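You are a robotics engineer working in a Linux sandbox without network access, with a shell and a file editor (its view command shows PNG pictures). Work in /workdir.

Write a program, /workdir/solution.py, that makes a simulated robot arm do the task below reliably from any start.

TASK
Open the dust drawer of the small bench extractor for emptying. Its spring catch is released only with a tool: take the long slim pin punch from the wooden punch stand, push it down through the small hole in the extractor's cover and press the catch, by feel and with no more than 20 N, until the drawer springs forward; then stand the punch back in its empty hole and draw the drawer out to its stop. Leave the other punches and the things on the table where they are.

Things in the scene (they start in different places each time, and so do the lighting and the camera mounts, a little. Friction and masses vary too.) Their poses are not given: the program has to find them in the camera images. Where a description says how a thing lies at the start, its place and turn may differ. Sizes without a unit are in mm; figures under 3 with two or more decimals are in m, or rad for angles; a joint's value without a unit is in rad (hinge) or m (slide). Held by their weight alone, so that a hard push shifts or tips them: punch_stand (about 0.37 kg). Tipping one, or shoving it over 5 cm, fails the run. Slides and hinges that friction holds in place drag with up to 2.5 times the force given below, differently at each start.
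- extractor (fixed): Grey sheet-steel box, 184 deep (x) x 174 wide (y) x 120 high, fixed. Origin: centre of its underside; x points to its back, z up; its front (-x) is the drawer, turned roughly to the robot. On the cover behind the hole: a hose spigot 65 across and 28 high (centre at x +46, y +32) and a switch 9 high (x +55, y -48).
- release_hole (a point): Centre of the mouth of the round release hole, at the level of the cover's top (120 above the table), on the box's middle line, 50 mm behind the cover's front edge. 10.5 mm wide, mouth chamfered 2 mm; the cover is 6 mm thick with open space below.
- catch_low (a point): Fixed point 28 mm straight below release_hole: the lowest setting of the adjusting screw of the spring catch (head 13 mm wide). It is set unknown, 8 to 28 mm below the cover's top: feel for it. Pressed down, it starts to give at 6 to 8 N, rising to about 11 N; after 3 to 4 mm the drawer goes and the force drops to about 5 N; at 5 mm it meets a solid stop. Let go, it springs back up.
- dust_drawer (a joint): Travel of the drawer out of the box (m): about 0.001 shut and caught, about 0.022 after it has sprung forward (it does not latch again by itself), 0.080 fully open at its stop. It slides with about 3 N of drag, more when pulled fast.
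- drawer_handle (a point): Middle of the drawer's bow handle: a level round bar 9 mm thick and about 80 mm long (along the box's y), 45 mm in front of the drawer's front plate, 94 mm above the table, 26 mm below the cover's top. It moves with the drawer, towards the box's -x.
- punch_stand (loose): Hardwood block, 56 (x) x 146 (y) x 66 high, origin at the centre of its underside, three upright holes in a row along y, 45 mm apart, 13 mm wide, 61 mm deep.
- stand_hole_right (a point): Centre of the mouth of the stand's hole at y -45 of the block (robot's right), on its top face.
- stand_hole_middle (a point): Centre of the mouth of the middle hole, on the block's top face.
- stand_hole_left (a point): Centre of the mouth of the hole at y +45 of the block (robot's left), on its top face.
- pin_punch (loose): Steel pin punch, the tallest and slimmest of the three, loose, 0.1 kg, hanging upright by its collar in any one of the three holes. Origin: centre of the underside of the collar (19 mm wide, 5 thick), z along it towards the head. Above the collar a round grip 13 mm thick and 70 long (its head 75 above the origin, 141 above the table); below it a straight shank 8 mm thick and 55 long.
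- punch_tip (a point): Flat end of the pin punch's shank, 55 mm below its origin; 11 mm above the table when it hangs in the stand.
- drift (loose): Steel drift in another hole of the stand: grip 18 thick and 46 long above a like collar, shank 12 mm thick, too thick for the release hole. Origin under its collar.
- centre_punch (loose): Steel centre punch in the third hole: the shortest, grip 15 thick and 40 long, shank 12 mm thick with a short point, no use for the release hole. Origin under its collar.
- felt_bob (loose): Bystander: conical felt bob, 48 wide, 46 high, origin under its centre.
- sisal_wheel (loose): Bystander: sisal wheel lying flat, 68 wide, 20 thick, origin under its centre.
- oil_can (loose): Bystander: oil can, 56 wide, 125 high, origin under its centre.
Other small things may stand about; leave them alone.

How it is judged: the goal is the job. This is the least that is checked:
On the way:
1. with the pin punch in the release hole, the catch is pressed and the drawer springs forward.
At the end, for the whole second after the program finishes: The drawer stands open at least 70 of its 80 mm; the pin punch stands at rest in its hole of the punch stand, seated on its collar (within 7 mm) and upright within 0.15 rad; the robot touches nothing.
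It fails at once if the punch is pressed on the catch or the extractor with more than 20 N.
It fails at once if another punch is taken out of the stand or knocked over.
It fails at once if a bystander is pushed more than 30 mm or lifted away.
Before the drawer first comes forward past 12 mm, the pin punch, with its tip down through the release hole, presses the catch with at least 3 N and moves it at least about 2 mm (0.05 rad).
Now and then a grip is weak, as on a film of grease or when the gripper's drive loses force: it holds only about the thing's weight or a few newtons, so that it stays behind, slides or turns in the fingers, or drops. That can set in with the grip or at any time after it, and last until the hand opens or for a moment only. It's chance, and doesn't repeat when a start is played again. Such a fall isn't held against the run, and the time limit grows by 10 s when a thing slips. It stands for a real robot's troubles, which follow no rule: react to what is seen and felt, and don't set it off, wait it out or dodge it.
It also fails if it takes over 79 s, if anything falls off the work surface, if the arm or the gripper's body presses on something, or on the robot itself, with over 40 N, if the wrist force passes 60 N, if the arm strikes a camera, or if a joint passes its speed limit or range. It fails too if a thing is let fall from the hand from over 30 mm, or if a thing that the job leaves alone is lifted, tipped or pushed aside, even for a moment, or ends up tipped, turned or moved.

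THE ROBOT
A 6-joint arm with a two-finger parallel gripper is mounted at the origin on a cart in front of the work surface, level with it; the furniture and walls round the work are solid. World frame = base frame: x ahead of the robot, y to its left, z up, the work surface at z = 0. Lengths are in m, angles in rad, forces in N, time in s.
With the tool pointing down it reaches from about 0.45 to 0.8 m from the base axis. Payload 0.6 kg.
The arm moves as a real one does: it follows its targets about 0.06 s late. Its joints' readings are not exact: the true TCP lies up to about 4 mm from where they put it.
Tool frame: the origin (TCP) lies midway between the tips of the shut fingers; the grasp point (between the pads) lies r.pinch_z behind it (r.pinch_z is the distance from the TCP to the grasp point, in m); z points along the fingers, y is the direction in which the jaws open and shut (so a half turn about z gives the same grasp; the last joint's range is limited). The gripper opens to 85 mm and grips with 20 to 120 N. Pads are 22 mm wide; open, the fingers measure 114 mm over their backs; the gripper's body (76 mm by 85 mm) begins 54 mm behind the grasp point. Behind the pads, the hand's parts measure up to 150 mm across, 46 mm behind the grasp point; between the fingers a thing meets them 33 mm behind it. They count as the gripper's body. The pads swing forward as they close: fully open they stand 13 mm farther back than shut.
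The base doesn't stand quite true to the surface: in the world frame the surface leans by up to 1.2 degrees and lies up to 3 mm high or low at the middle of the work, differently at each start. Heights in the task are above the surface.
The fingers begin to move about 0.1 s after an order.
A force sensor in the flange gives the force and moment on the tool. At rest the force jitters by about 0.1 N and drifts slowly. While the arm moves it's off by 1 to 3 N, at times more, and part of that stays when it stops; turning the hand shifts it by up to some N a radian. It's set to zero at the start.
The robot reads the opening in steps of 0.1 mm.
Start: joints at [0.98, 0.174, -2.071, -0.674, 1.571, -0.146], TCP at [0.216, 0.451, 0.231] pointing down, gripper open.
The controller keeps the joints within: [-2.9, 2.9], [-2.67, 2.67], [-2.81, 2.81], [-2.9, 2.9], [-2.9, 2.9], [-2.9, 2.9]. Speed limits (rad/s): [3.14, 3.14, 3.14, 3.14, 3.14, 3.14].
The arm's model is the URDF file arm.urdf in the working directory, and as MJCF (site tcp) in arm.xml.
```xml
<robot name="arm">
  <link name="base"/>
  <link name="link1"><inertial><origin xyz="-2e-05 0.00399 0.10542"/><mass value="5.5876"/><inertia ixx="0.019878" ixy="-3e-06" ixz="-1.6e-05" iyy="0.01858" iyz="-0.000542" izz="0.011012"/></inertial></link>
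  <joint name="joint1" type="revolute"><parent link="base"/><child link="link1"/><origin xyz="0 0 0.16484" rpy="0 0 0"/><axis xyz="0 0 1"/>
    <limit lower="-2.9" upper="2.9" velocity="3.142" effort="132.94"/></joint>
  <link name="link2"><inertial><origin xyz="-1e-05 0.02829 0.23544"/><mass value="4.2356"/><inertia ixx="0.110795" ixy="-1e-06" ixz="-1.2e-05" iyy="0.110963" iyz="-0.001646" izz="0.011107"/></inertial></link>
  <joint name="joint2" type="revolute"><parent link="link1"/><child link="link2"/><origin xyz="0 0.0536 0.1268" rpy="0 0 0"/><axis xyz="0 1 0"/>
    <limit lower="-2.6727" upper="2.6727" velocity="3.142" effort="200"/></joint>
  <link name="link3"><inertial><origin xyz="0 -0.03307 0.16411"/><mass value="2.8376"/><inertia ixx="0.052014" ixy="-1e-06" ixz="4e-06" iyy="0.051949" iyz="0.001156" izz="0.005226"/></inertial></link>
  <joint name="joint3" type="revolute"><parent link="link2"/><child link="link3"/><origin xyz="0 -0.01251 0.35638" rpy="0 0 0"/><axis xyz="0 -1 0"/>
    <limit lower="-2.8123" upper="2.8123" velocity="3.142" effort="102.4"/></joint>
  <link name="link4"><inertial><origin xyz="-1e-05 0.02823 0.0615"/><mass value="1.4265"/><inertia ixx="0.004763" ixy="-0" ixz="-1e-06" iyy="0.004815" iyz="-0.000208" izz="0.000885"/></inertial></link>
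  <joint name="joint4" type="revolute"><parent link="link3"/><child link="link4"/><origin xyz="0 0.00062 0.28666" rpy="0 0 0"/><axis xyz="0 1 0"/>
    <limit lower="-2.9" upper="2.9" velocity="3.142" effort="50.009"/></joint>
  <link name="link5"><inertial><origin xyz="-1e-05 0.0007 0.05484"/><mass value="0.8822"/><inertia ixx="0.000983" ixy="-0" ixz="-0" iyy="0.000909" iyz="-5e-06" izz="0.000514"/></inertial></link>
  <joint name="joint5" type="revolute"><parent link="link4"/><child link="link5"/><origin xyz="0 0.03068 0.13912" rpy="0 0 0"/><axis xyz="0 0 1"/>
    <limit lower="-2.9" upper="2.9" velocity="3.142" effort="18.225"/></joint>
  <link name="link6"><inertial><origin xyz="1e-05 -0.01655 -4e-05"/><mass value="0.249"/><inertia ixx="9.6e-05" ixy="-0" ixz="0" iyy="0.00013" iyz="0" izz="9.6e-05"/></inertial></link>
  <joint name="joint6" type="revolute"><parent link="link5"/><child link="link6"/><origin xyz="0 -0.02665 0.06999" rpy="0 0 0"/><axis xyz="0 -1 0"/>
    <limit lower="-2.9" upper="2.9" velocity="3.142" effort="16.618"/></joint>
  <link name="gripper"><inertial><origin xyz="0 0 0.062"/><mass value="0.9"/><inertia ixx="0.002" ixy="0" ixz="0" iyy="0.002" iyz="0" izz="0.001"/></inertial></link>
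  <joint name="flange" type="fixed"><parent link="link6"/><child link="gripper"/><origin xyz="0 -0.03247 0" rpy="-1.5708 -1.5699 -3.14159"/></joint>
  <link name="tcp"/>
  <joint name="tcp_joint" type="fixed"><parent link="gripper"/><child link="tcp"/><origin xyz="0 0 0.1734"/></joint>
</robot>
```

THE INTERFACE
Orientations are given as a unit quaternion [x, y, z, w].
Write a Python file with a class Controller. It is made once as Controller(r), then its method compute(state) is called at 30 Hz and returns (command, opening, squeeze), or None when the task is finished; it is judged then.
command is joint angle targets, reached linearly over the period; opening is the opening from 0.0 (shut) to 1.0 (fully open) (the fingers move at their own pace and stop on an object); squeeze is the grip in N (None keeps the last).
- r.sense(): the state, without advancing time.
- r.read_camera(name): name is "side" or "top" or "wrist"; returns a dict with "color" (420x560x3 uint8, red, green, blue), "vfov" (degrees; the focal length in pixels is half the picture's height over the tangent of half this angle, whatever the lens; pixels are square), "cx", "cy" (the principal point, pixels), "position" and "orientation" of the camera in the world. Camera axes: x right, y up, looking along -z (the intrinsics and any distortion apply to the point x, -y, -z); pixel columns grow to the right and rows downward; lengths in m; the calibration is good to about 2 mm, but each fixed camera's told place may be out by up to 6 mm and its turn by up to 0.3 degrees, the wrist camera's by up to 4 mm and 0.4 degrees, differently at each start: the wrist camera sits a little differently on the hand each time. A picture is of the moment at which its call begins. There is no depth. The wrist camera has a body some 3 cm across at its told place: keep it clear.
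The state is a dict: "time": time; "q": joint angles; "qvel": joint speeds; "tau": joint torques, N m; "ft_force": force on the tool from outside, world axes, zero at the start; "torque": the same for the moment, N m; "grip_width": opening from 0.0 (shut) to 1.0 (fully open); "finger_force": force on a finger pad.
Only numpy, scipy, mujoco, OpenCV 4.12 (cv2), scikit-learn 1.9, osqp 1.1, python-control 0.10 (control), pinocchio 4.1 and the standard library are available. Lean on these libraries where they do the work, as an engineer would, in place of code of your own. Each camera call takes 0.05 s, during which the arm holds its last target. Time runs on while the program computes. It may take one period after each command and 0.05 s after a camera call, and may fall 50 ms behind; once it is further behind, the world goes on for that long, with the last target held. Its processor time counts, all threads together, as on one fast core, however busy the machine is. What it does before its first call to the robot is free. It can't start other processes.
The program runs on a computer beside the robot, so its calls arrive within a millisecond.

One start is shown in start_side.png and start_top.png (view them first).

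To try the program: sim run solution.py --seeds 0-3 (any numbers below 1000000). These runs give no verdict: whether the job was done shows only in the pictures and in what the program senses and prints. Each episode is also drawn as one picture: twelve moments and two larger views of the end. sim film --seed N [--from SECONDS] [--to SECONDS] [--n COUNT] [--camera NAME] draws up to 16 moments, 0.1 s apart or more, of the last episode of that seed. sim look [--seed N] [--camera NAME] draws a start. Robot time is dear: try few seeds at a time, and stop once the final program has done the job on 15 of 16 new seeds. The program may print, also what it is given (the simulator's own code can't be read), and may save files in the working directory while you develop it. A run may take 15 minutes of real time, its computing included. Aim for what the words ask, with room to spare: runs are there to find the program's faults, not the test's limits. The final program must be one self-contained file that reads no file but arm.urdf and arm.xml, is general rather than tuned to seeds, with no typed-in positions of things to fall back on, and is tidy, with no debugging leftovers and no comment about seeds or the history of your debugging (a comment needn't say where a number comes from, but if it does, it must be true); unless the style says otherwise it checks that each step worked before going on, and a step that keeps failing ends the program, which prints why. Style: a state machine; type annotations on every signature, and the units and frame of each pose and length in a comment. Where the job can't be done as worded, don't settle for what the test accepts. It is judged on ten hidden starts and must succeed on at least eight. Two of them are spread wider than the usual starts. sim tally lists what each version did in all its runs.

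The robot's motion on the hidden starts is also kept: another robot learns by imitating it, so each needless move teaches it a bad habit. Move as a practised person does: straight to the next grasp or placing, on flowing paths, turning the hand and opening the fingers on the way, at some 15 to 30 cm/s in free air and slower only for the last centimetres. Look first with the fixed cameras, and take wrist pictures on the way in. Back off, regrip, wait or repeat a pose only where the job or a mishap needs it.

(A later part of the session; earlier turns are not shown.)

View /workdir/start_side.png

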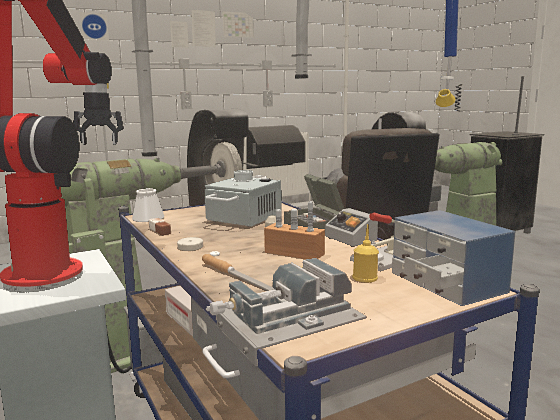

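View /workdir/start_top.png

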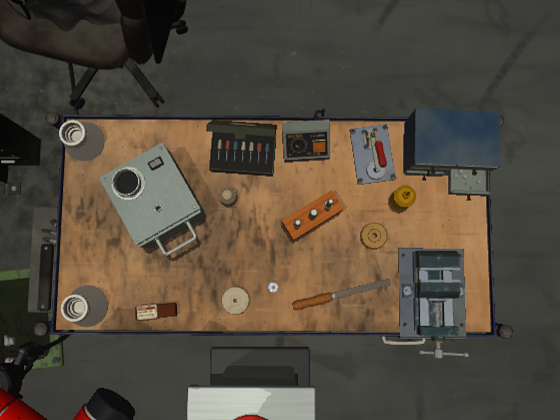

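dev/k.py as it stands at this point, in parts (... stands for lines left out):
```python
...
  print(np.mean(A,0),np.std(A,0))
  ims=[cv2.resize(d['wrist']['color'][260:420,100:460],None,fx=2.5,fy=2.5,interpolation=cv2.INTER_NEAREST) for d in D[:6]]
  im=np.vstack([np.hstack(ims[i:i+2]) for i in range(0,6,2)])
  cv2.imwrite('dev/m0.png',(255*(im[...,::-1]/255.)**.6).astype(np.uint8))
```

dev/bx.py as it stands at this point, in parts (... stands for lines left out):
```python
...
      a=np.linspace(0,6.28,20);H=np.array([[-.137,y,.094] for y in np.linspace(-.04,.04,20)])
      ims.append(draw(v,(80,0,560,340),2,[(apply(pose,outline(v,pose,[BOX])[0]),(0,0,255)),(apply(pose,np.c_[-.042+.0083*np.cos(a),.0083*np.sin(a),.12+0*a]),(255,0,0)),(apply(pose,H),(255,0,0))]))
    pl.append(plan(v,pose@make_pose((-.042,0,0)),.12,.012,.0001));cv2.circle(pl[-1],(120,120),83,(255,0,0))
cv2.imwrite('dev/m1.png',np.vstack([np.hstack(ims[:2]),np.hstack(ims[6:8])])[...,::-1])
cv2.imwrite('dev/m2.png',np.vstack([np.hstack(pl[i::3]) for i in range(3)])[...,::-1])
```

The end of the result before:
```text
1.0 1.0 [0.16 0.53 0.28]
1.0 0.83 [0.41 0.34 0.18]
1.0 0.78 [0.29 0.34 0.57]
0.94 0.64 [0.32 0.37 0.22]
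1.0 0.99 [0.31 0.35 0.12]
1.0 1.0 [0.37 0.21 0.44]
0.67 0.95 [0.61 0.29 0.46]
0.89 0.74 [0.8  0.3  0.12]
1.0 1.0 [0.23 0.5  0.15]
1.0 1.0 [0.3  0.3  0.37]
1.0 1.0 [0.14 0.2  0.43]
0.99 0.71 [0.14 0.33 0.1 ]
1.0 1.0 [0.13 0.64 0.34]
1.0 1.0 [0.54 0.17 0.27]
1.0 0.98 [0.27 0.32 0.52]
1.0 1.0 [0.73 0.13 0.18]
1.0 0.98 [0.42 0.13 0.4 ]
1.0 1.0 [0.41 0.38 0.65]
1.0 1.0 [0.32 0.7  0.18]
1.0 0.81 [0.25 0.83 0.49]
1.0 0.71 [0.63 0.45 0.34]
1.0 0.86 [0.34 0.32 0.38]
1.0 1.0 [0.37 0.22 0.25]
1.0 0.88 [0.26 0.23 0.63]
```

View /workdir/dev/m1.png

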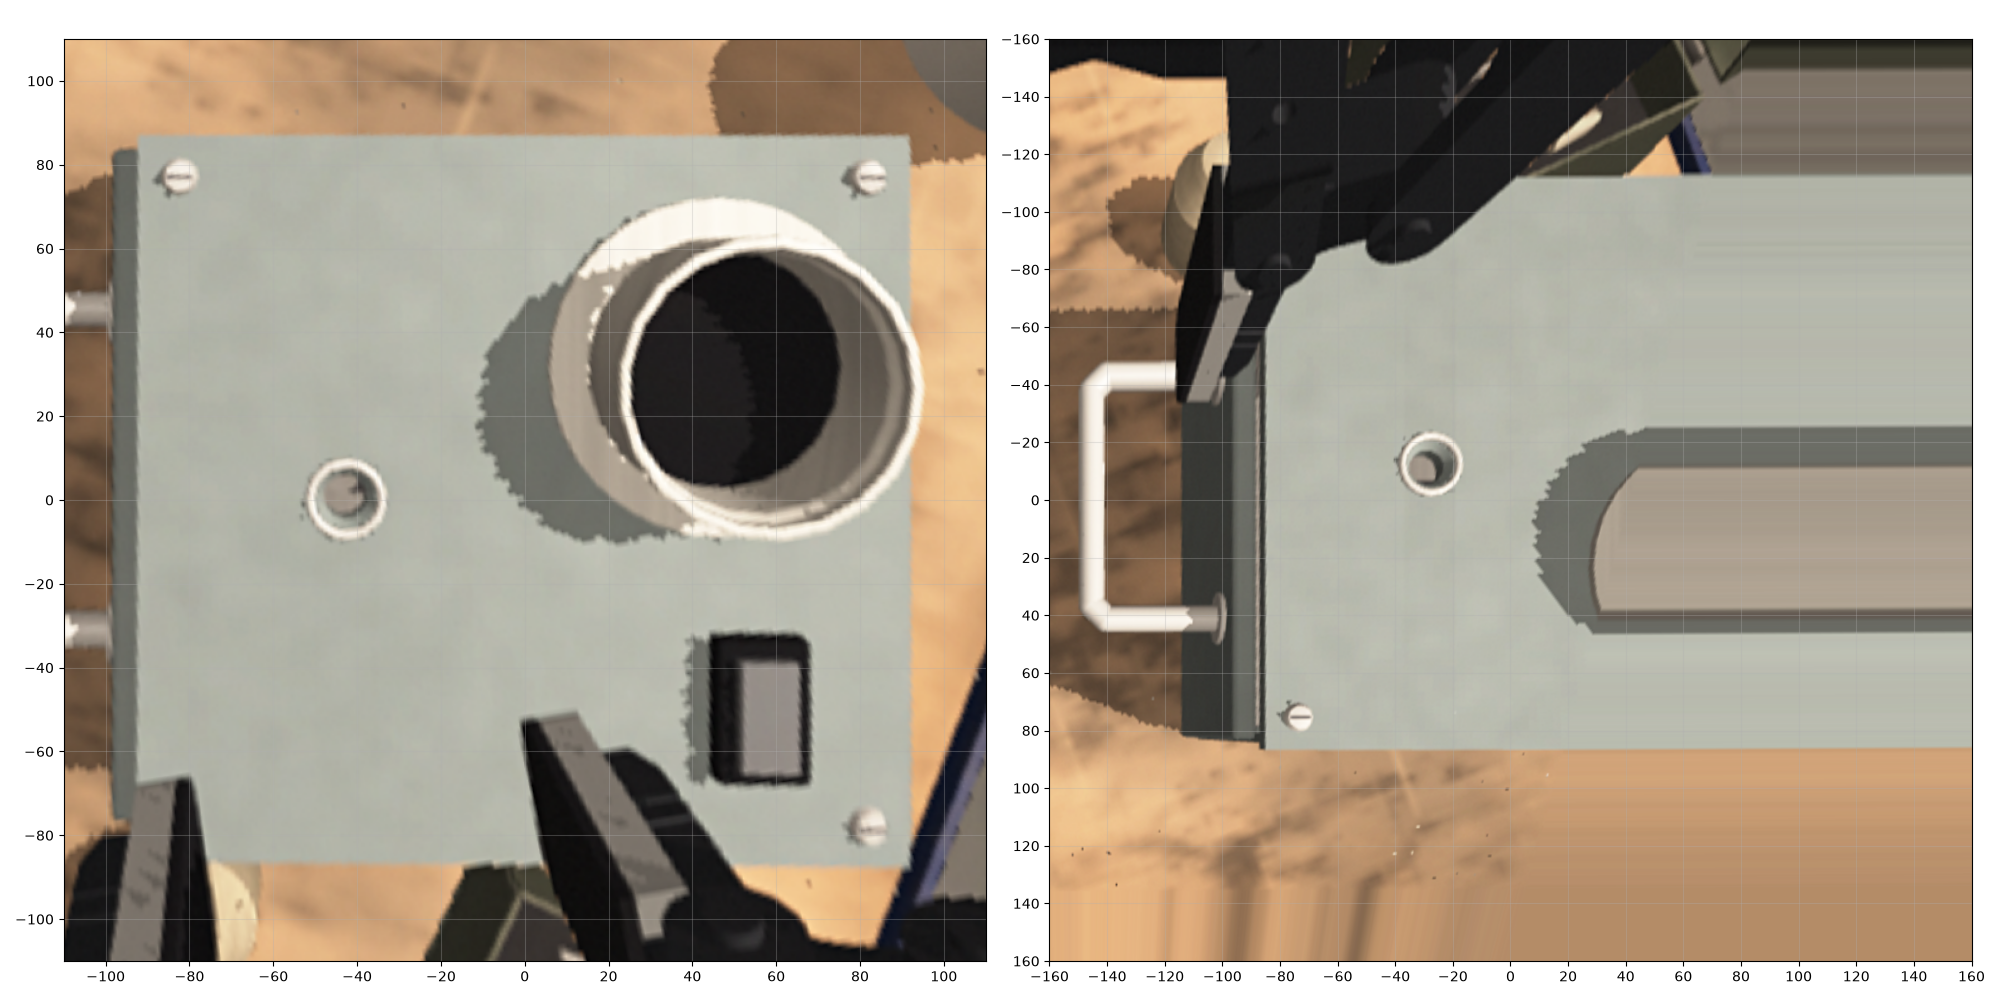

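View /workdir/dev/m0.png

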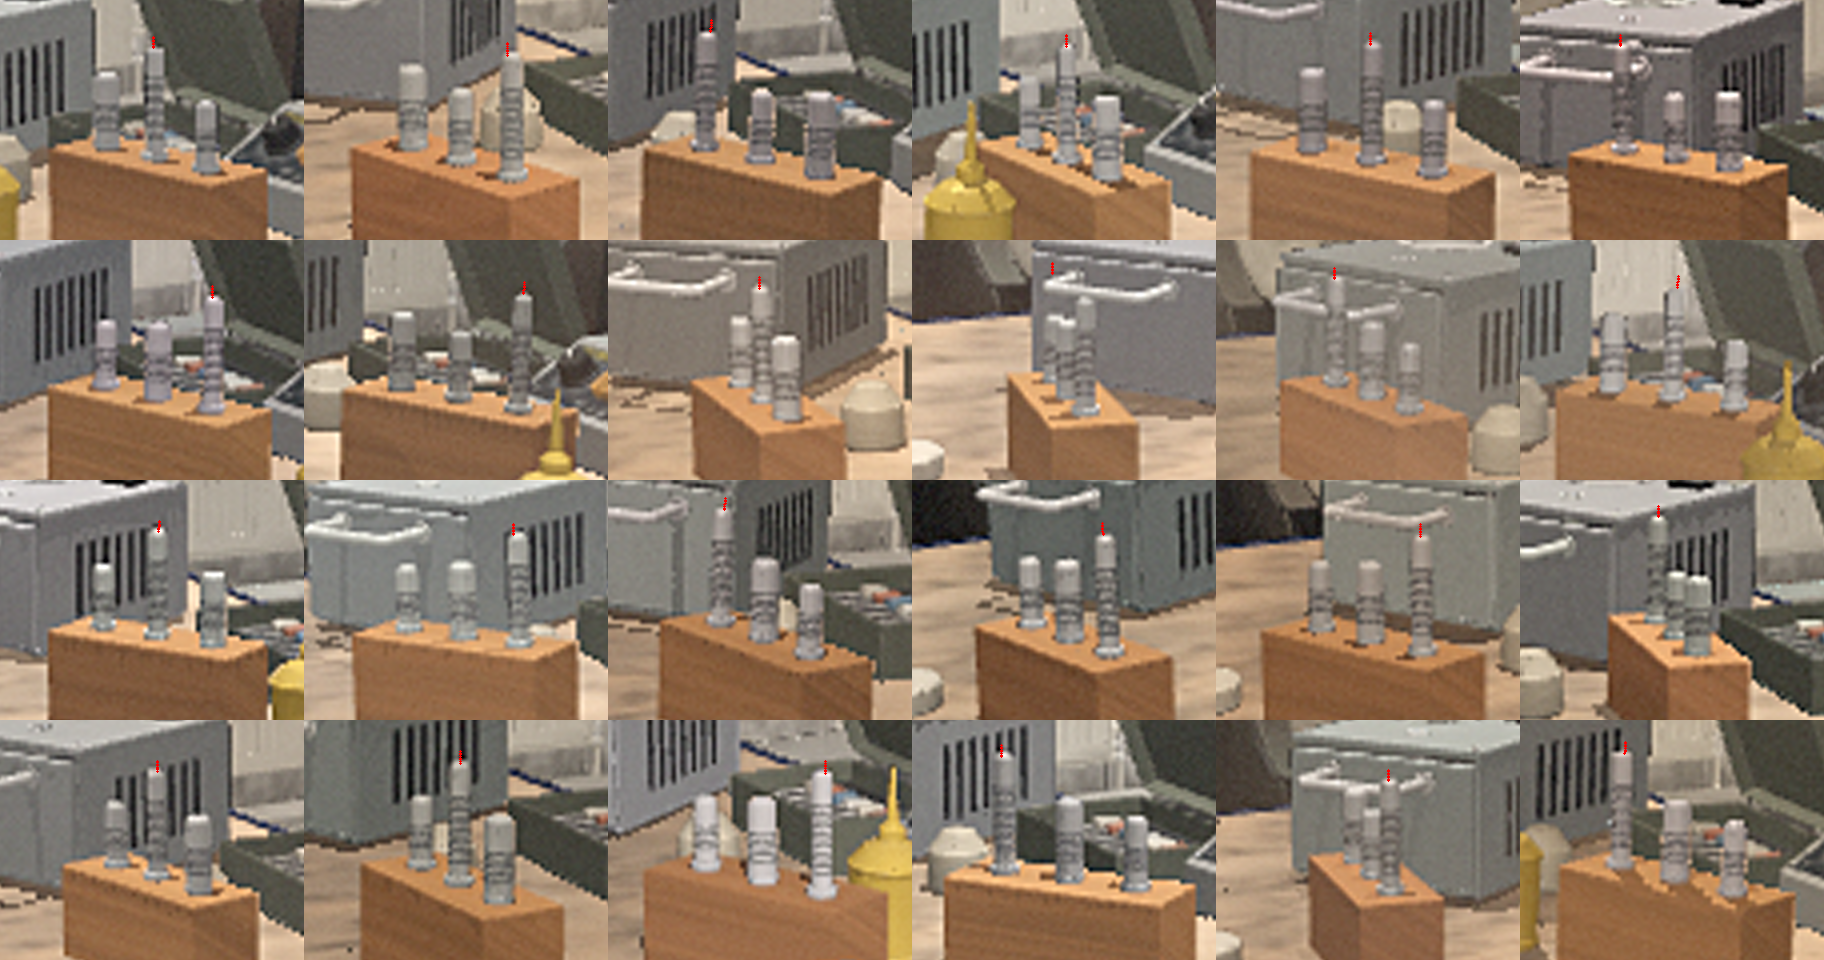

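```bash
cd /workdir; mkdir -p src; cat > src/a_vision.py <<'E'
"""Open the extractor's dust drawer: release its catch with the pin punch, stow the punch, pull.

Units are m, rad, N and s unless a comment says otherwise. A pose is a 4x4 matrix that maps
points of a thing's own frame into the frame named in its comment. "World" is the arm's base
frame as the joint readings give it; "tool" has its origin at the TCP, z along the fingers, y
along the jaws' travel and x towards the wrist camera. The frames of the stand, the extractor
("box") and the pin punch are those of the task's description.
"""
from __future__ import annotations

import itertools
import math
from collections import Counter, deque
from dataclasses import dataclass
from enum import Enum, auto
from functools import cached_property
from typing import Any, Callable, Generator, Optional, Sequence

import cv2
import mujoco
import numpy as np
from numpy.linalg import inv, norm
from numpy.typing import ArrayLike
from scipy.spatial.transform import Rotation

cv2.setNumThreads(1)

Array = np.ndarray
Edges = tuple[Array, Array]  # points (m, model frame) and their outward unit normals (picture)


# ---------------------------------------------------------------------------------- geometry

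def make_pose(position: ArrayLike = (0, 0, 0), turn: ArrayLike = (0, 0, 0)) -> Array:
    """Pose from a position (m) and a rotation vector (rad), both in the parent frame."""
    pose = np.eye(4)
    pose[:3, :3] = cv2.Rodrigues(np.array(turn, float))[0]
    pose[:3, 3] = position
    return pose


def turn_of(pose: Array) -> Array:
    """Rotation vector (rad) of a pose or a rotation matrix."""
    return Rotation.from_matrix(pose[:3, :3]).as_rotvec()


def apply(pose: Array, points: ArrayLike) -> Array:
    """Map points (m) from a pose's own frame into its parent frame."""
    return np.asarray(points) @ pose[:3, :3].T + pose[:3, 3]


def moved(pose: Array, offset: ArrayLike) -> Array:
    """The pose shifted by an offset (m, parent frame)."""
    return make_pose(offset) @ pose


def unit(vector: Array) -> Array:
    return vector / max(norm(vector), 1e-12)


def across(vector: Array, axis: Array) -> Array:
    """The part of a vector that is square to a unit axis."""
    return vector - (vector @ axis) * axis


def frame(origin: Array, z_axis: Array, x_hint: Array) -> Array:
    """Pose at an origin (m) with the given z axis and its x axis nearest to the hint."""
    x_axis = unit(across(x_hint, z_axis))
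    return np.vstack([np.c_[x_axis, np.cross(z_axis, x_axis), z_axis, origin], [0, 0, 0, 1]])


def block(x: Sequence[float], y: Sequence[float], z: Sequence[float]) -> Array:
    """Corners of a block from its limits (m)."""
    return np.array(list(itertools.product(x, y, z)))


def turned(*rings: tuple[float, float]) -> Array:
    """Corners of a convex solid of revolution about z, from (radius, height) pairs (m)."""
    angle = np.linspace(0, 2 * np.pi, 24, endpoint=False)
    return np.vstack([np.c_[r * np.cos(angle), r * np.sin(angle), np.full(24, z)]
                      for r, z in rings])


def punch_top(radius: float, length: float) -> list[Array]:
    """Collar and grip of a punch (m, punch frame) from the grip's radius and length."""
    return [turned((0.0095, 0), (0.0095, 0.005)),
            turned((radius, 0.005), (radius, length + 0.003), (radius - 0.0015, length + 0.005))]


# ------------------------------------------------------------------------------------ shapes

UP = np.array([0.0, 0.0, 1.0])

# Pin punch (m, punch frame).
SHANK = 0.055
HEAD = 0.075
GRIP_THICKNESS = 0.013
TIP = np.array([0, 0, -SHANK])
PIN_TOP = punch_top(GRIP_THICKNESS / 2, 0.070)
PIN_SHANK = turned((0.004, -SHANK), (0.004, 0))
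PUNCH_TOPS = (PIN_TOP, punch_top(0.009, 0.046), punch_top(0.0075, 0.040))  # pin, drift, centre

# Stand (m, stand frame).
STAND_HEIGHT = 0.066
STAND = block((-0.028, 0.028), (-0.073, 0.073), (0, STAND_HEIGHT))
STAND_HOLES = np.array([[0, y, STAND_HEIGHT] for y in (-0.045, 0, 0.045)])
ANY_PUNCH = [turned((0.0095, 0), (0.008, HEAD)) + hole for hole in STAND_HOLES]

# Extractor (m, box frame). The rim, screws, flange and front plate were measured in pictures.
COVER_HEIGHT = 0.120
BOX = block((-0.092, 0.092), (-0.087, 0.087), (0, COVER_HEIGHT))
RELEASE_HOLE = np.array([-0.042, 0, COVER_HEIGHT])
RIM_RADII = (0.0075, 0.0096)
SCREWS = [turned((0.0042, COVER_HEIGHT + 0.001)) + (x, y, 0)
          for x in (-0.082, 0.082) for y in (-0.077, 0.077)]
FLANGE = turned((0.040, COVER_HEIGHT + 0.001)) + (0.046, 0.032, 0)
SPIGOT = turned((0.033, COVER_HEIGHT), (0.034, 0.148)) + (0.046, 0.032, 0)
DRAWER_SWEEP = block((-0.230, -0.091), (-0.085, 0.085), (0, 0.116))
HANDLE = np.array([-0.144, 0, 0.094])  # middle of the bar at zero drawer travel
BAR = turned((0.0045, -0.034), (0.0045, 0.034))[:, [0, 2, 1]] + HANDLE
BAR_THICKNESS = 0.009
DRAWER_STOP = 0.080

# Hand (m, tool frame). PAD_EDGES are the edges of the open +y pad's black rubber, measured in
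# wrist pictures: start, end, direction from the rubber outwards, number of sample points.
FULL_OPENING = 0.085
PAD_EDGES = (((0.007, 0.0425, -0.013), (-0.006, 0.0425, -0.013), (0, -1, 0), 14),
             ((-0.010, 0.0425, -0.019), (-0.010, 0.0425, -0.044), (0, -1, 0), 16),
             ((0.012, 0.04395, -0.020), (0.012, 0.04395, -0.047), (0, 1, 0), 18),
             ((0.012, 0.0422, -0.017), (0.012, 0.0432, -0.017), (1, 0, 0), 4))


def hand_solids(gap: float) -> list[Array]:
    """Convex solids (m, tool frame) that enclose the fingers and palm at a gap (m)."""
    inner, tip = gap / 2 - 0.001, 0.002 - 0.013 * (gap / FULL_OPENING) ** 2
    profile = ((inner, tip), (inner + 0.015, tip), (0.075, -0.055), (0.075, -0.075), (inner, -0.075))
    fingers = [np.array([(x, side * y, z) for x in (-0.013, 0.013) for y, z in profile])
               for side in (1, -1)]
    return [*fingers, block((-0.02, 0.02), (-0.04, 0.04), (-0.08, -0.05))]


# -------------------------------------------------------------------- fitting shapes to edges

@dataclass
class View:
    """A picture, with the shadow-tolerant channels in which edges are sought."""

    color: Array
    pose: Array  # camera (x right, y down, z ahead) in the world
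    focal: float  # pixels
    centre: Array  # pixels
    hidden: Sequence[Array] = ()  # convex solids (m, world) that hide what lies behind them

    @staticmethod
    def of(picture: dict[str, Any]) -> View:
        pose = make_pose(picture["position"])
        pose[:3, :3] = Rotation.from_quat(picture["orientation"]).as_matrix() * (1, -1, -1)
        focal = len(picture["color"]) / 2 / math.tan(math.radians(picture["vfov"]) / 2)
        return View(picture["color"], pose, focal, np.array([picture["cx"], picture["cy"]]))

    def project(self, points: Array) -> Array:
        """Pixels (column, row) of points (m, world)."""
        local = (points - self.pose[:3, 3]) @ self.pose[:3, :3]
        return local[..., :2] / np.maximum(local[..., 2:], 0.01) * self.focal + self.centre

    @cached_property
    def logs(self) -> Sequence[Array]:
        return cv2.split(cv2.LUT(self.color, np.log(np.arange(256, dtype=np.float32) + 10)))

    @cached_property
    def red(self) -> Array:
        """High on the stand's hardwood, middling on the bench, low on metal."""
        return self.logs[0] - self.logs[1]

    @cached_property
    def grey(self) -> Array:
        """High on metal, low on wood."""
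        return self.logs[2] - self.logs[0]

    @property
    def light(self) -> Array:
        return self.logs[1]

    @cached_property
    def dark(self) -> Array:
        return -np.sqrt(self.color[..., 1].astype(np.float32) / 255)


@dataclass
class Cue:
    """Edges of a model across which a channel falls, outwards, by about `contrast` or more."""

    channel: Array
    contrast: float
    edges: Callable[[Array], Edges]  # from the model's pose (world)
    signed: bool = True  # False: the channel may rise or fall


def sample(channel: Array, pixels: Array) -> Array:
    """Interpolate a channel at a two-dimensional array of pixels."""
    if not pixels.size:
        return np.zeros(pixels.shape[:-1], np.float32)
    return cv2.remap(channel, pixels.astype(np.float32), None, cv2.INTER_LINEAR,
                     borderMode=cv2.BORDER_REPLICATE)


def outline(view: View, pose: Array, solids: Sequence[Array], covers: Sequence[Array] = (),
            spacing: float = 3.0) -> Edges:
    """Silhouette of convex solids (m, model frame at `pose` in the world), a point every
    `spacing` pixels, leaving out what the covers (same frame) or the hand overlap."""
    shapes = [*(apply(pose, solid) for solid in (*solids, *covers)), *view.hidden]
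    corners = [view.project(shape).astype(np.float32) for shape in shapes]
    hulls = [cv2.convexHull(pixels, returnPoints=False)[:, 0] for pixels in corners]
    own, covered = np.zeros((2, *view.color.shape[:2]), np.uint8)
    for index, (pixels, hull) in enumerate(zip(corners, hulls)):
        cv2.fillConvexPoly(own if index < len(solids) else covered,
                           np.round(pixels[hull] * 16).astype(np.int32), 1, shift=4)
    all_points, all_normals = [], []
    for solid, pixels, hull in zip(solids, corners, hulls):
        loop = np.append(hull, hull[0])
        sides = np.diff(pixels[loop], axis=0)
        lengths = norm(sides, axis=1) + 1e-6
        starts = np.r_[0, np.cumsum(lengths)]
        along = np.arange(spacing / 2, starts[-1], spacing)
        side = np.searchsorted(starts, along) - 1
        share = ((along - starts[side]) / lengths[side])[:, None]
        all_points.append(solid[loop[side]] * (1 - share) + solid[loop[side + 1]] * share)
        all_normals.append(sides[side, ::-1] * (1, -1) / lengths[side, None])
    points, normals = np.vstack(all_points), np.vstack(all_normals)
    pixels = view.project(apply(pose, points))[None]
    blocked = (sample(own | covered, pixels + 2.5 * normals)
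               + sample(covered, pixels - 2 * normals))[0]
    inside = ((pixels[0] > 4) & (pixels[0] < np.array(own.shape[::-1]) - 5)).all(axis=1)
    keep = inside & (blocked == 0)
    return points[keep], normals[keep]


def edge_steps(channel: Array, pixels: Array, normals: Array, reach: float) -> tuple[Array, Array]:
    """Offsets (pixels) along the normals, and the channel's fall at each offset of each point."""
    offsets = np.arange(-reach - 1.5, reach + 1.6, 0.5)
    tangents = (normals[:, ::-1] * (-1, 1))[:, None]
    lines = pixels[:, None] + offsets[None, :, None] * normals[:, None]
    profile = sum(sample(channel, lines + k * tangents) for k in (-1, 0, 1)) / 3
    return offsets[2:-2], profile[:, :-4] - profile[:, 4:]


def edge_score(view: View, cue: Cue, pose: Array, reach: float = 1.0) -> float:
    """How well (0 to 1) the picture shows the cue's edges with the model at a pose (world)."""
    points, normals = cue.edges(pose)
    if len(points) < 8:
        return 0.0
    steps = edge_steps(cue.channel, view.project(apply(pose, points)), normals, reach)[1]
    best = (steps if cue.signed else abs(steps)).max(axis=1)
    return float(np.clip(best / cue.contrast, 0, 1).mean())


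def best_shift(view: View, cues: Sequence[Cue], pose: Array, reach: int, stride: int) -> Array:
    """The shift (pixels) of the whole model that best lays its edges on the picture's."""
    grid = np.arange(-reach, reach + 1, stride)
    shifts = np.stack(np.meshgrid(grid, grid), axis=-1).reshape(-1, 1, 2)
    score = np.zeros(len(shifts))
    for cue in cues:
        points, normals = cue.edges(pose)
        if len(points):
            thin = slice(None, None, 1 + len(points) // 100)
            pixels, step = view.project(apply(pose, points[thin])) + shifts, normals[thin] * stride
            fall = sample(cue.channel, pixels - step) - sample(cue.channel, pixels + step)
            score += np.clip((fall if cue.signed else abs(fall)) / cue.contrast, -1, 1).mean(axis=1)
    return shifts[score.argmax(), 0]


def match_edges(view: View, cue: Cue, pose: Array, shift: Array,
                reach: float) -> tuple[Array, Array, Array, Array]:
    """Model points (m, model frame), normals, the nearest edges (pixels) and their weights."""
    points, normals = cue.edges(pose)
    pixels = view.project(apply(pose, points)) + shift
    offsets, steps = edge_steps(cue.channel, pixels, normals, reach)
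    steps = steps if cue.signed else abs(steps)
    peak = 1 + (steps * (1 - 0.3 * (offsets / reach) ** 2))[:, 1:-1].argmax(axis=1)
    before, at, after = (steps[np.arange(len(peak)), peak + k] for k in (-1, 0, 1))
    fine = np.clip(0.25 * (before - after) / np.minimum(before - 2 * at + after, -1e-6), -0.5, 0.5)
    found = pixels + (offsets[peak] + fine)[:, None] * normals
    return points, normals, found, np.clip(2 * at / cue.contrast - 1, 0, 1)


def fit_pose(view: View, cues: Sequence[Cue], prior: Array, sigma: ArrayLike,
             shift: ArrayLike = (0, 0), reaches: Sequence[float] = (5, 3, 2)) -> tuple[Array, float]:
    """Fit a model's pose (world) to the picture by robust Gauss-Newton steps.

    `sigma` is the prior's spread along (m) and about (rad) the model's axes, `shift` a first
    guess (pixels) at where the model lies from the prior, `reaches` the search range (pixels)
    of each round. Also returns the share of the model's edges that were found.
    """
    pose, stiffness, support = prior, 1 / np.square(sigma), 0.0
    for reach in reaches:
        matches = [match_edges(view, cue, pose, np.asarray(shift), reach) for cue in cues]
        points, normals, found, weights = (np.concatenate(part) for part in zip(*matches))
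        if len(points) < 10:
            return prior, 0.0
        shift = (0, 0)
        for step in range(3):
            in_camera = inv(view.pose) @ pose
            local = apply(in_camera, points)
            rays = local[:, :2] / local[:, 2:]
            miss = ((found - rays * view.focal - view.centre) * normals).sum(axis=1)
            slope = np.c_[normals, -(normals * rays).sum(axis=1)] * view.focal / local[:, 2:]
            slope = slope @ in_camera[:3, :3]
            jacobian = np.c_[slope, np.cross(points, slope)]
            trust = weights / (1 + (3 * miss / reach) ** 2) ** 2 if step else weights
            drift = inv(prior) @ pose
            change = np.linalg.solve(
                jacobian.T @ (jacobian * trust[:, None]) + np.diag(stiffness),
                jacobian.T @ (trust * miss) - stiffness * np.r_[drift[:3, 3], turn_of(drift)])
            pose = pose @ make_pose(change[:3], change[3:])
            support = float(np.mean(weights * (abs(miss) < 1)))
    return pose, support


# ------------------------------------------------------------------------- finding the things

FIXED = 1e-5  # a prior's spread (m or rad) for what a fit may not change
PLAN_CELL = 0.004  # m, cell of the plan of the arm's reach
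PLAN = np.stack(np.meshgrid(np.arange(0.2, 0.95, PLAN_CELL), np.arange(-0.6, 0.6, PLAN_CELL), [0.0],
                            indexing="ij"), axis=-1)[:, :, 0]  # m, world


def plan_of(view: View, channel: Array, height: float) -> Array:
    """A channel resampled on the PLAN grid at a height (m, world)."""
    return sample(cv2.GaussianBlur(channel, (0, 0), 0.7), view.project(PLAN + height * UP))


def contrast_kernel(high: Array, low: Array) -> Array:
    return (high / high.sum() - low / low.sum()).astype(np.float32)


def search_plan(plans: Sequence[Array], kernels: Callable[[Array, Array], list[Array]],
                size: float, yaws: Array) -> Array:
    """Pose (world) at which kernels, drawn over x and y (m, model frame) out to `size` (m),
    respond most to the plans."""
    half = round(size / PLAN_CELL)
    dx, dy = PLAN_CELL * np.mgrid[-half:half + 1, -half:half + 1]
    best_score, best_pose = -math.inf, np.eye(4)
    for yaw in yaws:
        cos, sin = math.cos(yaw), math.sin(yaw)
        score = sum(cv2.matchTemplate(plan, kernel, cv2.TM_CCORR) for plan, kernel
                    in zip(plans, kernels(cos * dx + sin * dy, cos * dy - sin * dx)))
        row, column = np.unravel_index(score.argmax(), score.shape)
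        if score[row, column] > best_score:
            best_score = score[row, column]
            best_pose = make_pose(PLAN[row + half, column + half], yaw * UP)
    return best_pose


def stand_kernels(x: Array, y: Array) -> list[Array]:
    outside = np.maximum(abs(x) - 0.028, abs(y) - 0.073)
    to_hole = np.hypot(x, np.minimum(abs(y), abs(abs(y) - 0.045)))
    wood = (outside < 0) & (to_hole > 0.013)
    return [contrast_kernel(wood, (outside > 0) & (outside < 0.014))
            + 0.3 * contrast_kernel(wood, to_hole < 0.008)]


def box_kernels(x: Array, y: Array) -> list[Array]:
    outside = np.maximum(abs(x) - 0.092, abs(y) - 0.087)
    to_spigot = np.hypot(x - 0.046, y - 0.032)
    return [contrast_kernel((outside > 0) & (outside < 0.014), (outside < 0) & (outside > -0.014)),
            0.1 * contrast_kernel((to_spigot > 0.036) & (to_spigot < 0.05), to_spigot < 0.02)]


def stand_cue(view: View, covers: Sequence[Array] = (), spacing: float = 4.0) -> Cue:
    return Cue(view.red, 0.08, lambda pose: outline(view, pose, [STAND], [*ANY_PUNCH, *covers], spacing))


def box_cue(view: View, spacing: float = 6.0) -> Cue:
    return Cue(view.grey, 0.25, lambda pose: outline(view, pose, [BOX], [DRAWER_SWEEP, SPIGOT], spacing))


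def survey_bench(top: View) -> Optional[tuple[Array, Array]]:
    """Poses (world) of the stand and the extractor, from the top camera."""
    bench = np.median(plan_of(top, top.red, 0)[40:-55, 75:-75])
    red = np.clip(top.red - bench, -0.3, 0.3)
    yaws = np.radians(np.arange(-90, 90, 5))
    stand = search_plan([plan_of(top, np.maximum(red, 0), STAND_HEIGHT)], stand_kernels, 0.096, yaws)
    box = search_plan([plan_of(top, red, COVER_HEIGHT), plan_of(top, top.light, 0.148)],
                      box_kernels, 0.152, yaws)
    level = (0.005, 0.005, FIXED, FIXED, FIXED, 0.1)
    stand, stand_support = fit_pose(top, [stand_cue(top, spacing=2)], stand, level, reaches=(3, 2, 2))
    box, box_support = fit_pose(top, [box_cue(top, 2)], box, level, reaches=(3, 2, 2))
    return (stand, box) if min(stand_support, box_support) > 0.3 else None


def tallest_hole(side: View, stand: Array) -> int:
    """The hole above which the side camera shows the head of the tall pin punch best."""
    cues = [stand_cue(side, spacing=2)]
    stand, _ = fit_pose(side, cues, stand, (0.005, 0.005, 0.005, FIXED, FIXED, 0.02),
                        best_shift(side, cues, stand, 8, 2), (3, 2, 2))
    scores = []
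    for hole in STAND_HOLES:
        points, normals = outline(side, stand, [PIN_TOP[1] + hole], spacing=1)
        high = points[:, 2] > STAND_HEIGHT + 0.055
        pixels, normals = side.project(apply(stand, points[high])), normals[high]
        strength = np.sqrt(np.hypot(*(edge_steps(channel, pixels, normals, 0.5)[1][:, 1]
                                      for channel in (side.light, side.grey))))
        facing = np.sign(normals[:, 0]) * (abs(normals[:, 0]) > 0.7)  # left, top, right
        scores.append(math.prod(strength[facing == k].sum() / max(1, (facing == k).sum())
                                for k in (-1, 0, 1)))
    return int(np.argmax(scores))


def calibrate_mount(wrist: View, hand: Array) -> Optional[Array]:
    """Pose (tool frame) of the wrist camera, from where it sees the fully open pads."""
    told = inv(hand) @ wrist.pose
    view = View(wrist.color, told, wrist.focal, wrist.centre)
    points, normals = [], []
    for mirror, (start, end, out, count) in itertools.product(((1, 1, 1), (1, -1, 1)), PAD_EDGES):
        line = np.linspace(start, end, count) * mirror
        first, last, beyond = view.project(
            np.array([line[0], line[-1], line[0] + 0.001 * np.multiply(out, mirror)]))
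        points.append(line - told[:3, 3])
        normals.append(np.tile(unit(across(beyond - first, unit(last - first))), (count, 1)))
    cues = [Cue(view.dark, 0.06, lambda _: (np.vstack(points), np.vstack(normals)))]
    prior = make_pose(told[:3, 3])  # the pads' pose is fitted about the camera's centre
    pads, support = fit_pose(view, cues, prior, (0.003,) * 3 + (0.004,) * 3,
                             best_shift(view, cues, prior, 18, 2), (5, 3, 2, 2))
    return prior @ inv(pads) @ told if support > 0.6 else None


def locate_stand(view: View, prior: Array) -> Optional[Array]:
    """Pose (world) of the stand in a wrist picture."""
    cues = [stand_cue(view)]
    stand, support = fit_pose(view, cues, prior, (0.01, 0.01, 0.005, 0.008, 0.008, 0.1),
                              best_shift(view, cues, prior, 26, 2), (8, 4, 2))
    return stand if support > 0.6 else None


def pin_hole(view: View, stand: Array) -> int:
    """The pin punch's hole, from the order of the three punches that fits a wrist picture best."""
    def score(order: Sequence[int]) -> float:
        solids = [solid + hole for hole, k in zip(STAND_HOLES, order) for solid in PUNCH_TOPS[k]]
        return edge_score(view, Cue(view.grey, 0.4, lambda pose: outline(view, pose, solids)), stand, 1.5)

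    return max(itertools.permutations(range(3)), key=score).index(0)


def locate_box(view: View, prior: Array) -> Optional[Array]:
    """Pose (world) of the extractor in a wrist picture taken above its release hole."""
    inner, outer = (turned((radius, 0)) + RELEASE_HOLE for radius in RIM_RADII)

    def rim(pose: Array) -> Edges:
        inner_points, inner_normals = outline(view, pose, [inner], spacing=1.5)
        outer_points, outer_normals = outline(view, pose, [outer], spacing=1.5)
        return np.vstack([inner_points, outer_points]), np.vstack([-inner_normals, outer_normals])

    rim_cue = Cue(view.light, 0.08, rim)
    fittings = Cue(view.light, 0.08, lambda pose: outline(view, pose, [FLANGE, *SCREWS], [SPIGOT]))
    box, support = fit_pose(view, [rim_cue, fittings, box_cue(view)], prior,
                            (0.01, 0.01, 0.005, 0.008, 0.008, 0.03),
                            best_shift(view, [rim_cue], prior, 26, 1), (6, 4, 2, 1.5))
    return box if support > 0.4 and edge_score(view, rim_cue, box) > 0.6 else None


def drawer_travel(view: View, box: Array) -> Optional[float]:
    """The drawer's travel (m), from where a picture shows the bar of its handle."""
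    travels = np.arange(-0.004, DRAWER_STOP + 0.006, 0.001)
    scores = []
    for travel in travels:
        ends = apply(box, HANDLE + np.linspace((-travel, -0.032, 0), (-travel, 0.032, 0), 16))
        pixels = view.project(ends)
        half = BAR_THICKNESS / 2 * view.focal / ((ends - view.pose[:3, 3]) @ view.pose[:3, 2])[:, None]
        normal = unit(pixels[-1] - pixels[0])[::-1] * (1, -1)
        left, in_left, in_right, right = sample(view.grey, np.array(
            [pixels + normal * offset for offset in (-half - 1, 1 - half, half - 1, half + 1)]))
        scores.append(np.clip(np.minimum(in_left - left, in_right - right), 0, 0.6).mean())
    weights = np.maximum(np.array(scores) - 0.7 * max(scores), 0)
    weights[abs(travels - travels[np.argmax(scores)]) > 0.004] = 0
    return float(weights @ travels / weights.sum()) if max(scores) > 0.1 else None

E
cat > src/b_arm.py <<'E'

# --------------------------------------------------------------------------------------- arm

PERIOD = 1 / 30  # s
FREE_SPEED = 0.28  # m/s in free air
LOOK_SPEED = 0.06  # m/s while a wrist picture is taken, as the arm holds its target meanwhile
TURN_SPEED = 1.3  # rad/s of the hand
JOINT_SPEED = 2.4  # rad/s
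JOINT_LIMITS = np.array([2.9, 2.67, 2.81, 2.9, 2.9, 2.9])  # rad

Motion = Generator[None, None, bool]  # yields once per period; False if a guard stopped it


def rounded_path(corners: Sequence[Array], radius: float) -> Array:
    """Points (m) about 1 mm apart along a polyline, each corner cut from up to `radius` (m)."""
    corners = [corners[0], *(b for a, b in zip(corners, corners[1:]) if norm(b - a) > 1e-5)]
    pieces = [corners[0][None]]
    share = np.linspace(0, 1, 60)[:, None]
    for before, corner, after in zip(corners, corners[1:], corners[2:]):
        entry = corner + unit(before - corner) * min(radius, norm(pieces[-1][-1] - corner))
        leave = corner + unit(after - corner) * min(radius, norm(after - corner) / 2)
        pieces.append((1 - share) ** 2 * entry + 2 * share * (1 - share) * corner + share ** 2 * leave)
    points = np.vstack([*pieces, corners[-1]])
    along = np.r_[0, np.cumsum(norm(np.diff(points, axis=0), axis=1))]
    even = np.linspace(0, along[-1], max(3, round(along[-1] / 0.001)))
    return np.column_stack([np.interp(even, along, axis) for axis in points.T])


class Arm:
    """Kinematics, the hand's target, and smooth ways of moving that target."""

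    def __init__(self) -> None:
        self.model = mujoco.MjModel.from_xml_path("arm.xml")
        self.data = mujoco.MjData(self.model)
        self.state: dict[str, Any] = {}
        self.joints = np.zeros(6)  # rad, last command
        self.hand = np.eye(4)  # measured pose of the tool, world
        self.target = np.eye(4)  # wanted pose of the tool, world
        self.velocity = np.zeros(3)  # m/s of the target, world
        self.trim = np.zeros(3)  # m, world, added to the target against joint friction
        self.recent: deque[Array] = deque(maxlen=3)  # m, world, targets not yet reached
        self.forces: deque[Array] = deque(maxlen=6)  # N, world, latest readings
        self.tare = np.zeros(3)  # N, world
        self.wanted_gap = FULL_OPENING  # m
        self.squeeze = 40.0  # N

    @property
    def gap(self) -> float:
        """Measured gap (m) between the pads."""
        return self.state["grip_width"] * FULL_OPENING

    @property
    def force(self) -> Array:
        """Force (N, world) on the tool since the last zeroing."""
        return self.forces[-1] - self.tare

    def zero_force(self) -> None:
        self.tare = np.median(self.forces, axis=0)

    def forward(self, joints: Array) -> Array:
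        """Pose (world) of the tool at the joint angles (rad)."""
        self.data.qpos[:] = joints
        mujoco.mj_kinematics(self.model, self.data)
        pose = make_pose(self.data.site_xpos[0])
        pose[:3, :3] = self.data.site_xmat[0].reshape(3, 3)
        return pose

    def inverse(self, pose: Array, joints: Array, steps: int = 3) -> Array:
        """Joint angles (rad) for a tool pose (world), by damped Newton steps from a guess."""
        jacobian = np.zeros((6, 6))
        for _ in range(steps):
            now = self.forward(joints)
            mujoco.mj_comPos(self.model, self.data)
            mujoco.mj_jacSite(self.model, self.data, jacobian[:3], jacobian[3:], 0)
            error = np.r_[pose[:3, 3] - now[:3, 3], turn_of(pose @ inv(now))]
            change = jacobian.T @ np.linalg.solve(jacobian @ jacobian.T + 1e-5 * np.eye(6), error)
            joints = joints + change * min(1, 0.4 / max(abs(change).max(), 1e-9))
        return joints

    def preview(self, poses: Sequence[Array]) -> Optional[Array]:
        """Joint angles (rad) along a way from the target through tool poses (world), if in range."""
        way, start = [self.joints], self.target
        for pose in poses:
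            turn = turn_of(pose @ inv(start))
            for share in np.linspace(0, 1, 6)[1:]:
                between = make_pose(turn=share * turn) @ start
                between[:3, 3] = (1 - share) * start[:3, 3] + share * pose[:3, 3]
                way.append(self.inverse(between, way[-1], 4))
            if norm(self.forward(way[-1]) - pose) > 0.002:
                return None
            start = pose
        return np.array(way) if (np.abs(way) < JOINT_LIMITS - 0.1).all() else None

    def either_grasp(self, pose: Array) -> Array:
        """A tool pose (world) or its half turn about z: the nearer one that the joints allow."""
        options = sorted((pose, pose @ make_pose(turn=np.pi * UP)),
                         key=lambda option: norm(turn_of(option @ inv(self.target))))
        return options[0] if self.preview(options[:1]) is not None else options[1]

    def sense(self, state: dict[str, Any]) -> None:
        self.hand = self.forward(state["q"])
        self.forces.append(state["ft_force"])
        if not self.state:
            self.joints, self.target = state["q"], self.hand.copy()
        self.state = state

    def command(self) -> tuple[Array, float, float]:
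        """Joint targets (rad), opening (0 to 1) and squeeze (N) for this period."""
        if self.recent and norm(self.velocity) < 0.11:
            error = self.recent[0] - self.hand[:3, 3]
            sideways = across(error, unit(self.velocity)) * (1, 1, 0)
            self.trim = np.clip(self.trim + 0.15 * sideways, -0.002, 0.002)
        else:
            self.trim = 0.9 * self.trim
        self.recent.append(self.target[:3, 3].copy())
        change = self.inverse(moved(self.target, self.trim), self.joints) - self.joints
        change *= min(1, JOINT_SPEED * PERIOD / max(abs(change).max(), 1e-9))
        self.joints = np.clip(self.joints + change, 0.02 - JOINT_LIMITS, JOINT_LIMITS - 0.02)
        return self.joints, self.wanted_gap / FULL_OPENING, self.squeeze

    def creep(self, velocity: Array) -> Motion:
        """Move the target for one period at a velocity (m/s, world)."""
        self.velocity = velocity
        self.target = moved(self.target, velocity * PERIOD)
        yield
        return True

    def brake(self) -> Motion:
        while (speed := norm(self.velocity)) > 0.06:
            yield from self.creep(self.velocity * (1 - 0.06 / speed))
        self.velocity = np.zeros(3)
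        return True

    def glide(self, goal: Array, via: Sequence[Array] = (), speed: float = FREE_SPEED,
              end_speed: float = 0.0, accel: float = 0.7, radius: float = 0.06,
              guard: Callable[[], bool] = lambda: False) -> Motion:
        """Flow from the present motion past points (m, world) to a tool pose (world).

        Speeds are in m/s, `accel` in m/s^2, the corners' `radius` in m. Brakes if `guard` holds.
        """
        start, pace = self.target, norm(self.velocity)
        lead = [start[:3, 3] + self.velocity * (pace / accel + PERIOD) / 2] if pace > 0.03 else []
        path = rounded_path([start[:3, 3], *lead, *via, goal[:3, 3]], radius)
        along = np.r_[0, np.cumsum(norm(np.diff(path, axis=0), axis=1))] + 1e-9 * np.arange(len(path))
        turn, length, ds = turn_of(goal @ inv(start)), along[-1], along[1]
        speed = min(speed, TURN_SPEED * length / max(norm(turn), 1e-6) / 1.5)
        bend = np.pad(norm(np.diff(path, 2, axis=0), axis=1) / ds ** 2, 1, "edge")
        limit = np.minimum(speed, np.sqrt(1.5 * accel / (bend + 1e-6)))
        limit[-1] = min(end_speed, speed)
        limit = np.sqrt(np.minimum.accumulate((limit ** 2 + 2 * accel * along)[::-1])[::-1]
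                        - 2 * accel * along + 1e-12)
        done = 0.0
        while done < length:
            if guard():
                yield from self.brake()
                return False
            allowed = np.interp(done + pace * PERIOD / 2, along, limit)
            pace = max(min(pace + accel * PERIOD, allowed), pace - 2 * accel * PERIOD, min(speed, 0.008))
            done += pace * PERIOD
            share = min(done / length, 1.0)
            pose = make_pose(turn=turn * share ** 2 * (3 - 2 * share)) @ start
            pose[:3, 3] = [np.interp(done, along, axis) for axis in path.T]
            self.velocity = unit(pose[:3, 3] - self.target[:3, 3]) * pace
            self.target = pose
            yield
        if not end_speed:
            self.velocity = np.zeros(3)
        return True

    def set_fingers(self, gap: float) -> Motion:
        """Stand still and move the fingers towards a gap (m), until they are there or stop."""
        self.wanted_gap, self.velocity = gap, np.zeros(3)
        gaps: deque[float] = deque(maxlen=3)
        for tick in range(60):
            yield
            gaps.append(self.gap)
            if abs(self.gap - gap) < 0.002 or (tick > 7 and np.ptp(gaps) < 0.00025):
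                break
        return True

E
cat > src/c_task.py <<'E'

class Controller:
    def __init__(self, r):
        self.robot=r; self.arm=Arm(); self.program=self.run()
    def compute(self,state):
        self.arm.sense(state)
        try: next(self.program)
        except StopIteration: return None
        return self.arm.command()
    def look(self,tag=''):
        arm=self.arm
        view=View.of(self.robot.read_camera("wrist"))
        view.pose=arm.hand@self.mount; view.hidden=[apply(arm.hand,s) for s in hand_solids(arm.gap)]
        return view
    def run(self):
        arm=self.arm
        self.stand,self.box=survey_bench(View.of(self.robot.read_camera("top")))
        hole=tallest_hole(View.of(self.robot.read_camera("side")),self.stand)
        self.mount=calibrate_mount(View.of(self.robot.read_camera("wrist")),arm.hand)
        def grasp(stand,hole,x): return frame(apply(stand,STAND_HOLES[hole]+(0,0,HEAD-.044)),-stand[:3,2],x)
        g=arm.either_grasp(grasp(self.stand,hole,self.stand[:3,1]))
        arm.wanted_gap=.04
        yield from arm.glide(moved(g,.068*UP),[g[:3,3]+.125*UP],end_speed=LOOK_SPEED,radius=.12)
        v=self.look('fetch');self.stand=locate_stand(v,self.stand);h2=pin_hole(v,self.stand);print('hole',hole,h2);hole=h2
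        up=self.stand[:3,2]
        g=grasp(self.stand,hole,g[:3,0])
        yield from arm.glide(g,[g[:3,3]+.04*up],speed=.12,accel=.4)
        yield from arm.set_fingers(0)
        print('gap',arm.gap,arm.state['finger_force'])
        self.look('gripped')
        held=inv(arm.hand)@self.stand@make_pose(STAND_HOLES[hole]);self.held=held
        yield from arm.glide(moved(g,.045*up),speed=.12,accel=.4,end_speed=LOOK_SPEED)
        self.look('lifted')
        def tip_at(p): return moved(g,p-apply(g@held,TIP))
        mouth=apply(self.box,RELEASE_HOLE)
        yield from arm.glide(tip_at(mouth+.018*up),[g[:3,3]+.155*up,tip_at(mouth+.045*up)[:3,3]],end_speed=.03)
        v=self.look('box');v.hidden+= [apply(arm.hand@held,s) for s in (*PIN_TOP,PIN_SHANK)]
        b=locate_box(v,self.box);print('box',apply(b,RELEASE_HOLE)-mouth,turn_of(b),drawer_travel(v,b));self.box=b;mouth=apply(b,RELEASE_HOLE)
        yield from arm.glide(tip_at(mouth+.004*up),[tip_at(mouth+.007*up)[:3,3]],speed=.05,accel=.3,end_speed=.01)
        arm.zero_force();peak=0;self.look('mouth')
        while True:
            f=arm.force@up;depth=(mouth-apply(arm.hand@held,TIP))@up;peak=max(f,peak)
            if f>14 or depth>.036 or (peak>8 and f<peak-3):break
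            yield from arm.creep(-up*(.005 if peak>3 else .008 if depth<.003 else .015))
        print('press',depth,peak,f)
        for i in range(3): yield from arm.creep(0*up)
        v=self.look('pressed');print(drawer_travel(v,b))
        yield from arm.glide(tip_at(mouth+.01*up),speed=.12,accel=.4,end_speed=LOOK_SPEED)
        v=self.look('out');travel=drawer_travel(v,b);print(travel)
        mouth2=apply(self.stand,STAND_HOLES[hole])
        yield from arm.glide(tip_at(mouth2+.02*up),[tip_at(mouth+.045*up)[:3,3],g[:3,3]+.155*up],end_speed=.04)
        v=self.look('stow');s=locate_stand(v,self.stand);print('stand',apply(s,STAND_HOLES[hole])-mouth2)
        arm.zero_force()
        yield from arm.glide(tip_at(mouth2-.002*up),speed=.04,accel=.3,end_speed=.03,guard=lambda:arm.force@up>4)
        yield from arm.glide(moved(g,.004*up),speed=.1,accel=.4,end_speed=.012,guard=lambda:arm.force@up>4)
        for i in range(25):
            if arm.force@up>2.5:break
            yield from arm.creep(-.01*up)
        print('seat',(arm.hand-g)[:3,3])
        yield from arm.set_fingers(.028)
        self.look('released')
        h=arm.either_grasp(frame(apply(b,HANDLE+(-travel,0,-.009)),-b[:3,2],b[:3,1]))
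        yield from arm.glide(moved(h,.045*up),[g[:3,3]+.09*up,h[:3,3]+.1*up],end_speed=LOOK_SPEED,radius=.04)
        v=self.look('handle');travel=drawer_travel(v,b);print(travel)
        h=frame(apply(b,HANDLE+(-travel,0,-.009)),-b[:3,2],h[:3,0])
        yield from arm.glide(h,[h[:3,3]+.025*up],speed=.12,accel=.4)
        yield from arm.set_fingers(0)
        print('gap',arm.gap);arm.zero_force()
        yield from arm.glide(moved(h,-b[:3,0]*(.075-travel)),speed=.12,accel=.4,end_speed=.012)
        for i in range(25):
            if arm.force@b[:3,0]>14:break
            yield from arm.creep(-.012*b[:3,0])
        print('pulled',travel-(arm.hand-h)[:3,3]@b[:3,0])
        yield from arm.set_fingers(.028)
        yield from arm.glide(moved(arm.target,.06*up))
        print(drawer_travel(self.look('end'),b))
E
cat > dev/wrap_tail.py <<'E'

# ---- dev logging
import pickle as _p, glob as _g, sys as _s, time as _t, traceback as _tb
_Base=Controller
class _R:
    def __init__(s,r,log): s.r=r;s.log=log;s.pinch_z=r.pinch_z
    def sense(s): return s.r.sense()
    def read_camera(s,n):
        st=s.r.sense();c=s.r.read_camera(n);f=_s._getframe(1)
        if f.f_code.co_name=='look': tag=f.f_locals.get('tag') or f.f_back.f_code.co_name
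        else: tag=f.f_code.co_name
        o=s.owner
        s.log['pics'].append(dict(c,st=st,name=n,tag=tag,mem={k:v.copy() if isinstance(v,np.ndarray) else v for k,v in vars(o).items() if isinstance(v,(np.ndarray,int,float))}));s.log['dirty']=1;return c
class Controller(_Base):
    def __init__(s,r):
        s.log=dict(pics=[],st=[]);rr=_R(r,s.log);rr.owner=s;super().__init__(rr)
        s.fn=f"data/run_{len(_g.glob('data/run_*')):03d}.pkl";print(s.fn);s.fh=open(s.fn,'wb');s.n=0;s.last=None
    def compute(s,st):
        t=_t.process_time();s.hook(st)
        try: out=super().compute(st)
        except Exception: print(_tb.format_exc()[-900:]);out=None
        step=getattr(s,'step',None)
        if step!=s.last: print(f"[{st['time']:.1f}] {step.name}",end=' ');s.last=step
        _p.dump(('st',dict(st,target=s.arm.target.copy(),hand=s.arm.hand.copy(),cpu=_t.process_time()-t,step=getattr(step,'name',''),tare=s.arm.tare.copy())),s.fh)
        for c in s.log['pics']: _p.dump(('pic',c),s.fh)
        s.log['pics']=[];s.fh.flush()
        return s.post(st,out)
    def hook(s,st): pass
    def post(s,st,out): return out
E
cat > dev/build.sh <<'E'
cd /workdir; cat src/a_vision.py src/b_arm.py src/c_task.py > solution.py; cat solution.py dev/wrap_tail.py > dev/wrap.py
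E
cat > dev/lg.py <<'E'
import pickle,sys,cv2,numpy as np
sys.path.insert(0,'/workdir')
np.set_printoptions(precision=4,suppress=True,linewidth=170)
def load(n):
    S=[];P=[]
    with open(f'/workdir/data/run_{int(n):03d}.pkl','rb') as f:
        while True:
            try:k,v=pickle.load(f)
            except Exception:break
            (S if k=='st' else P).append(v)
    return S,P
def grid(ims,n,fn='dev/m0.png'):
    ims=list(ims)
    while len(ims)%n: ims.append(0*ims[0])
    cv2.imwrite(fn,np.vstack([np.hstack(ims[i:i+n]) for i in range(0,len(ims),n)])[...,::-1])
if __name__=='__main__':
    S,P=load(sys.argv[1])
    ims=[]
    for p in P[3:]:
        im=p['color'].copy();cv2.putText(im,f"{p['tag']} {p['st']['time']:.1f}",(5,20),0,.7,(0,255,0),2);ims.append(im)
    grid(ims[:16],3 if len(ims)<13 else 4)
    import matplotlib; matplotlib.use('Agg'); import matplotlib.pyplot as plt
    if len(sys.argv)>2: S=[s for s in S if float(sys.argv[2])<s['time']<float(sys.argv[3])]
    t=np.array([s['time'] for s in S]);H=np.array([s['hand'][:3,3] for s in S]);T=np.array([s['target'][:3,3] for s in S])
    fig,ax=plt.subplots(6,1,figsize=(18,13),sharex=True)
    ax[0].plot(t,[s['ft_force'] for s in S],'.-');ax[1].plot(t,H[:,2]*1000);ax[1].plot(t,T[:,2]*1000);ax[2].plot(t[1:],np.linalg.norm(np.diff(H,axis=0),axis=1)/np.diff(t))
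    ax[3].plot(t,1000*(H-T));ax[3].set_ylim(-3,3);ax[4].plot(t,[s['grip_width']*85 for s in S]);ax[4].plot(t,[s['finger_force'] for s in S]);ax[5].plot(t,[s['cpu'] for s in S])
    for a in ax:a.grid()
    plt.tight_layout();plt.savefig('dev/m1.png')
E
sh dev/build.sh; sim run dev/wrap.py --seeds 0-1; python dev/lg.py 0
```

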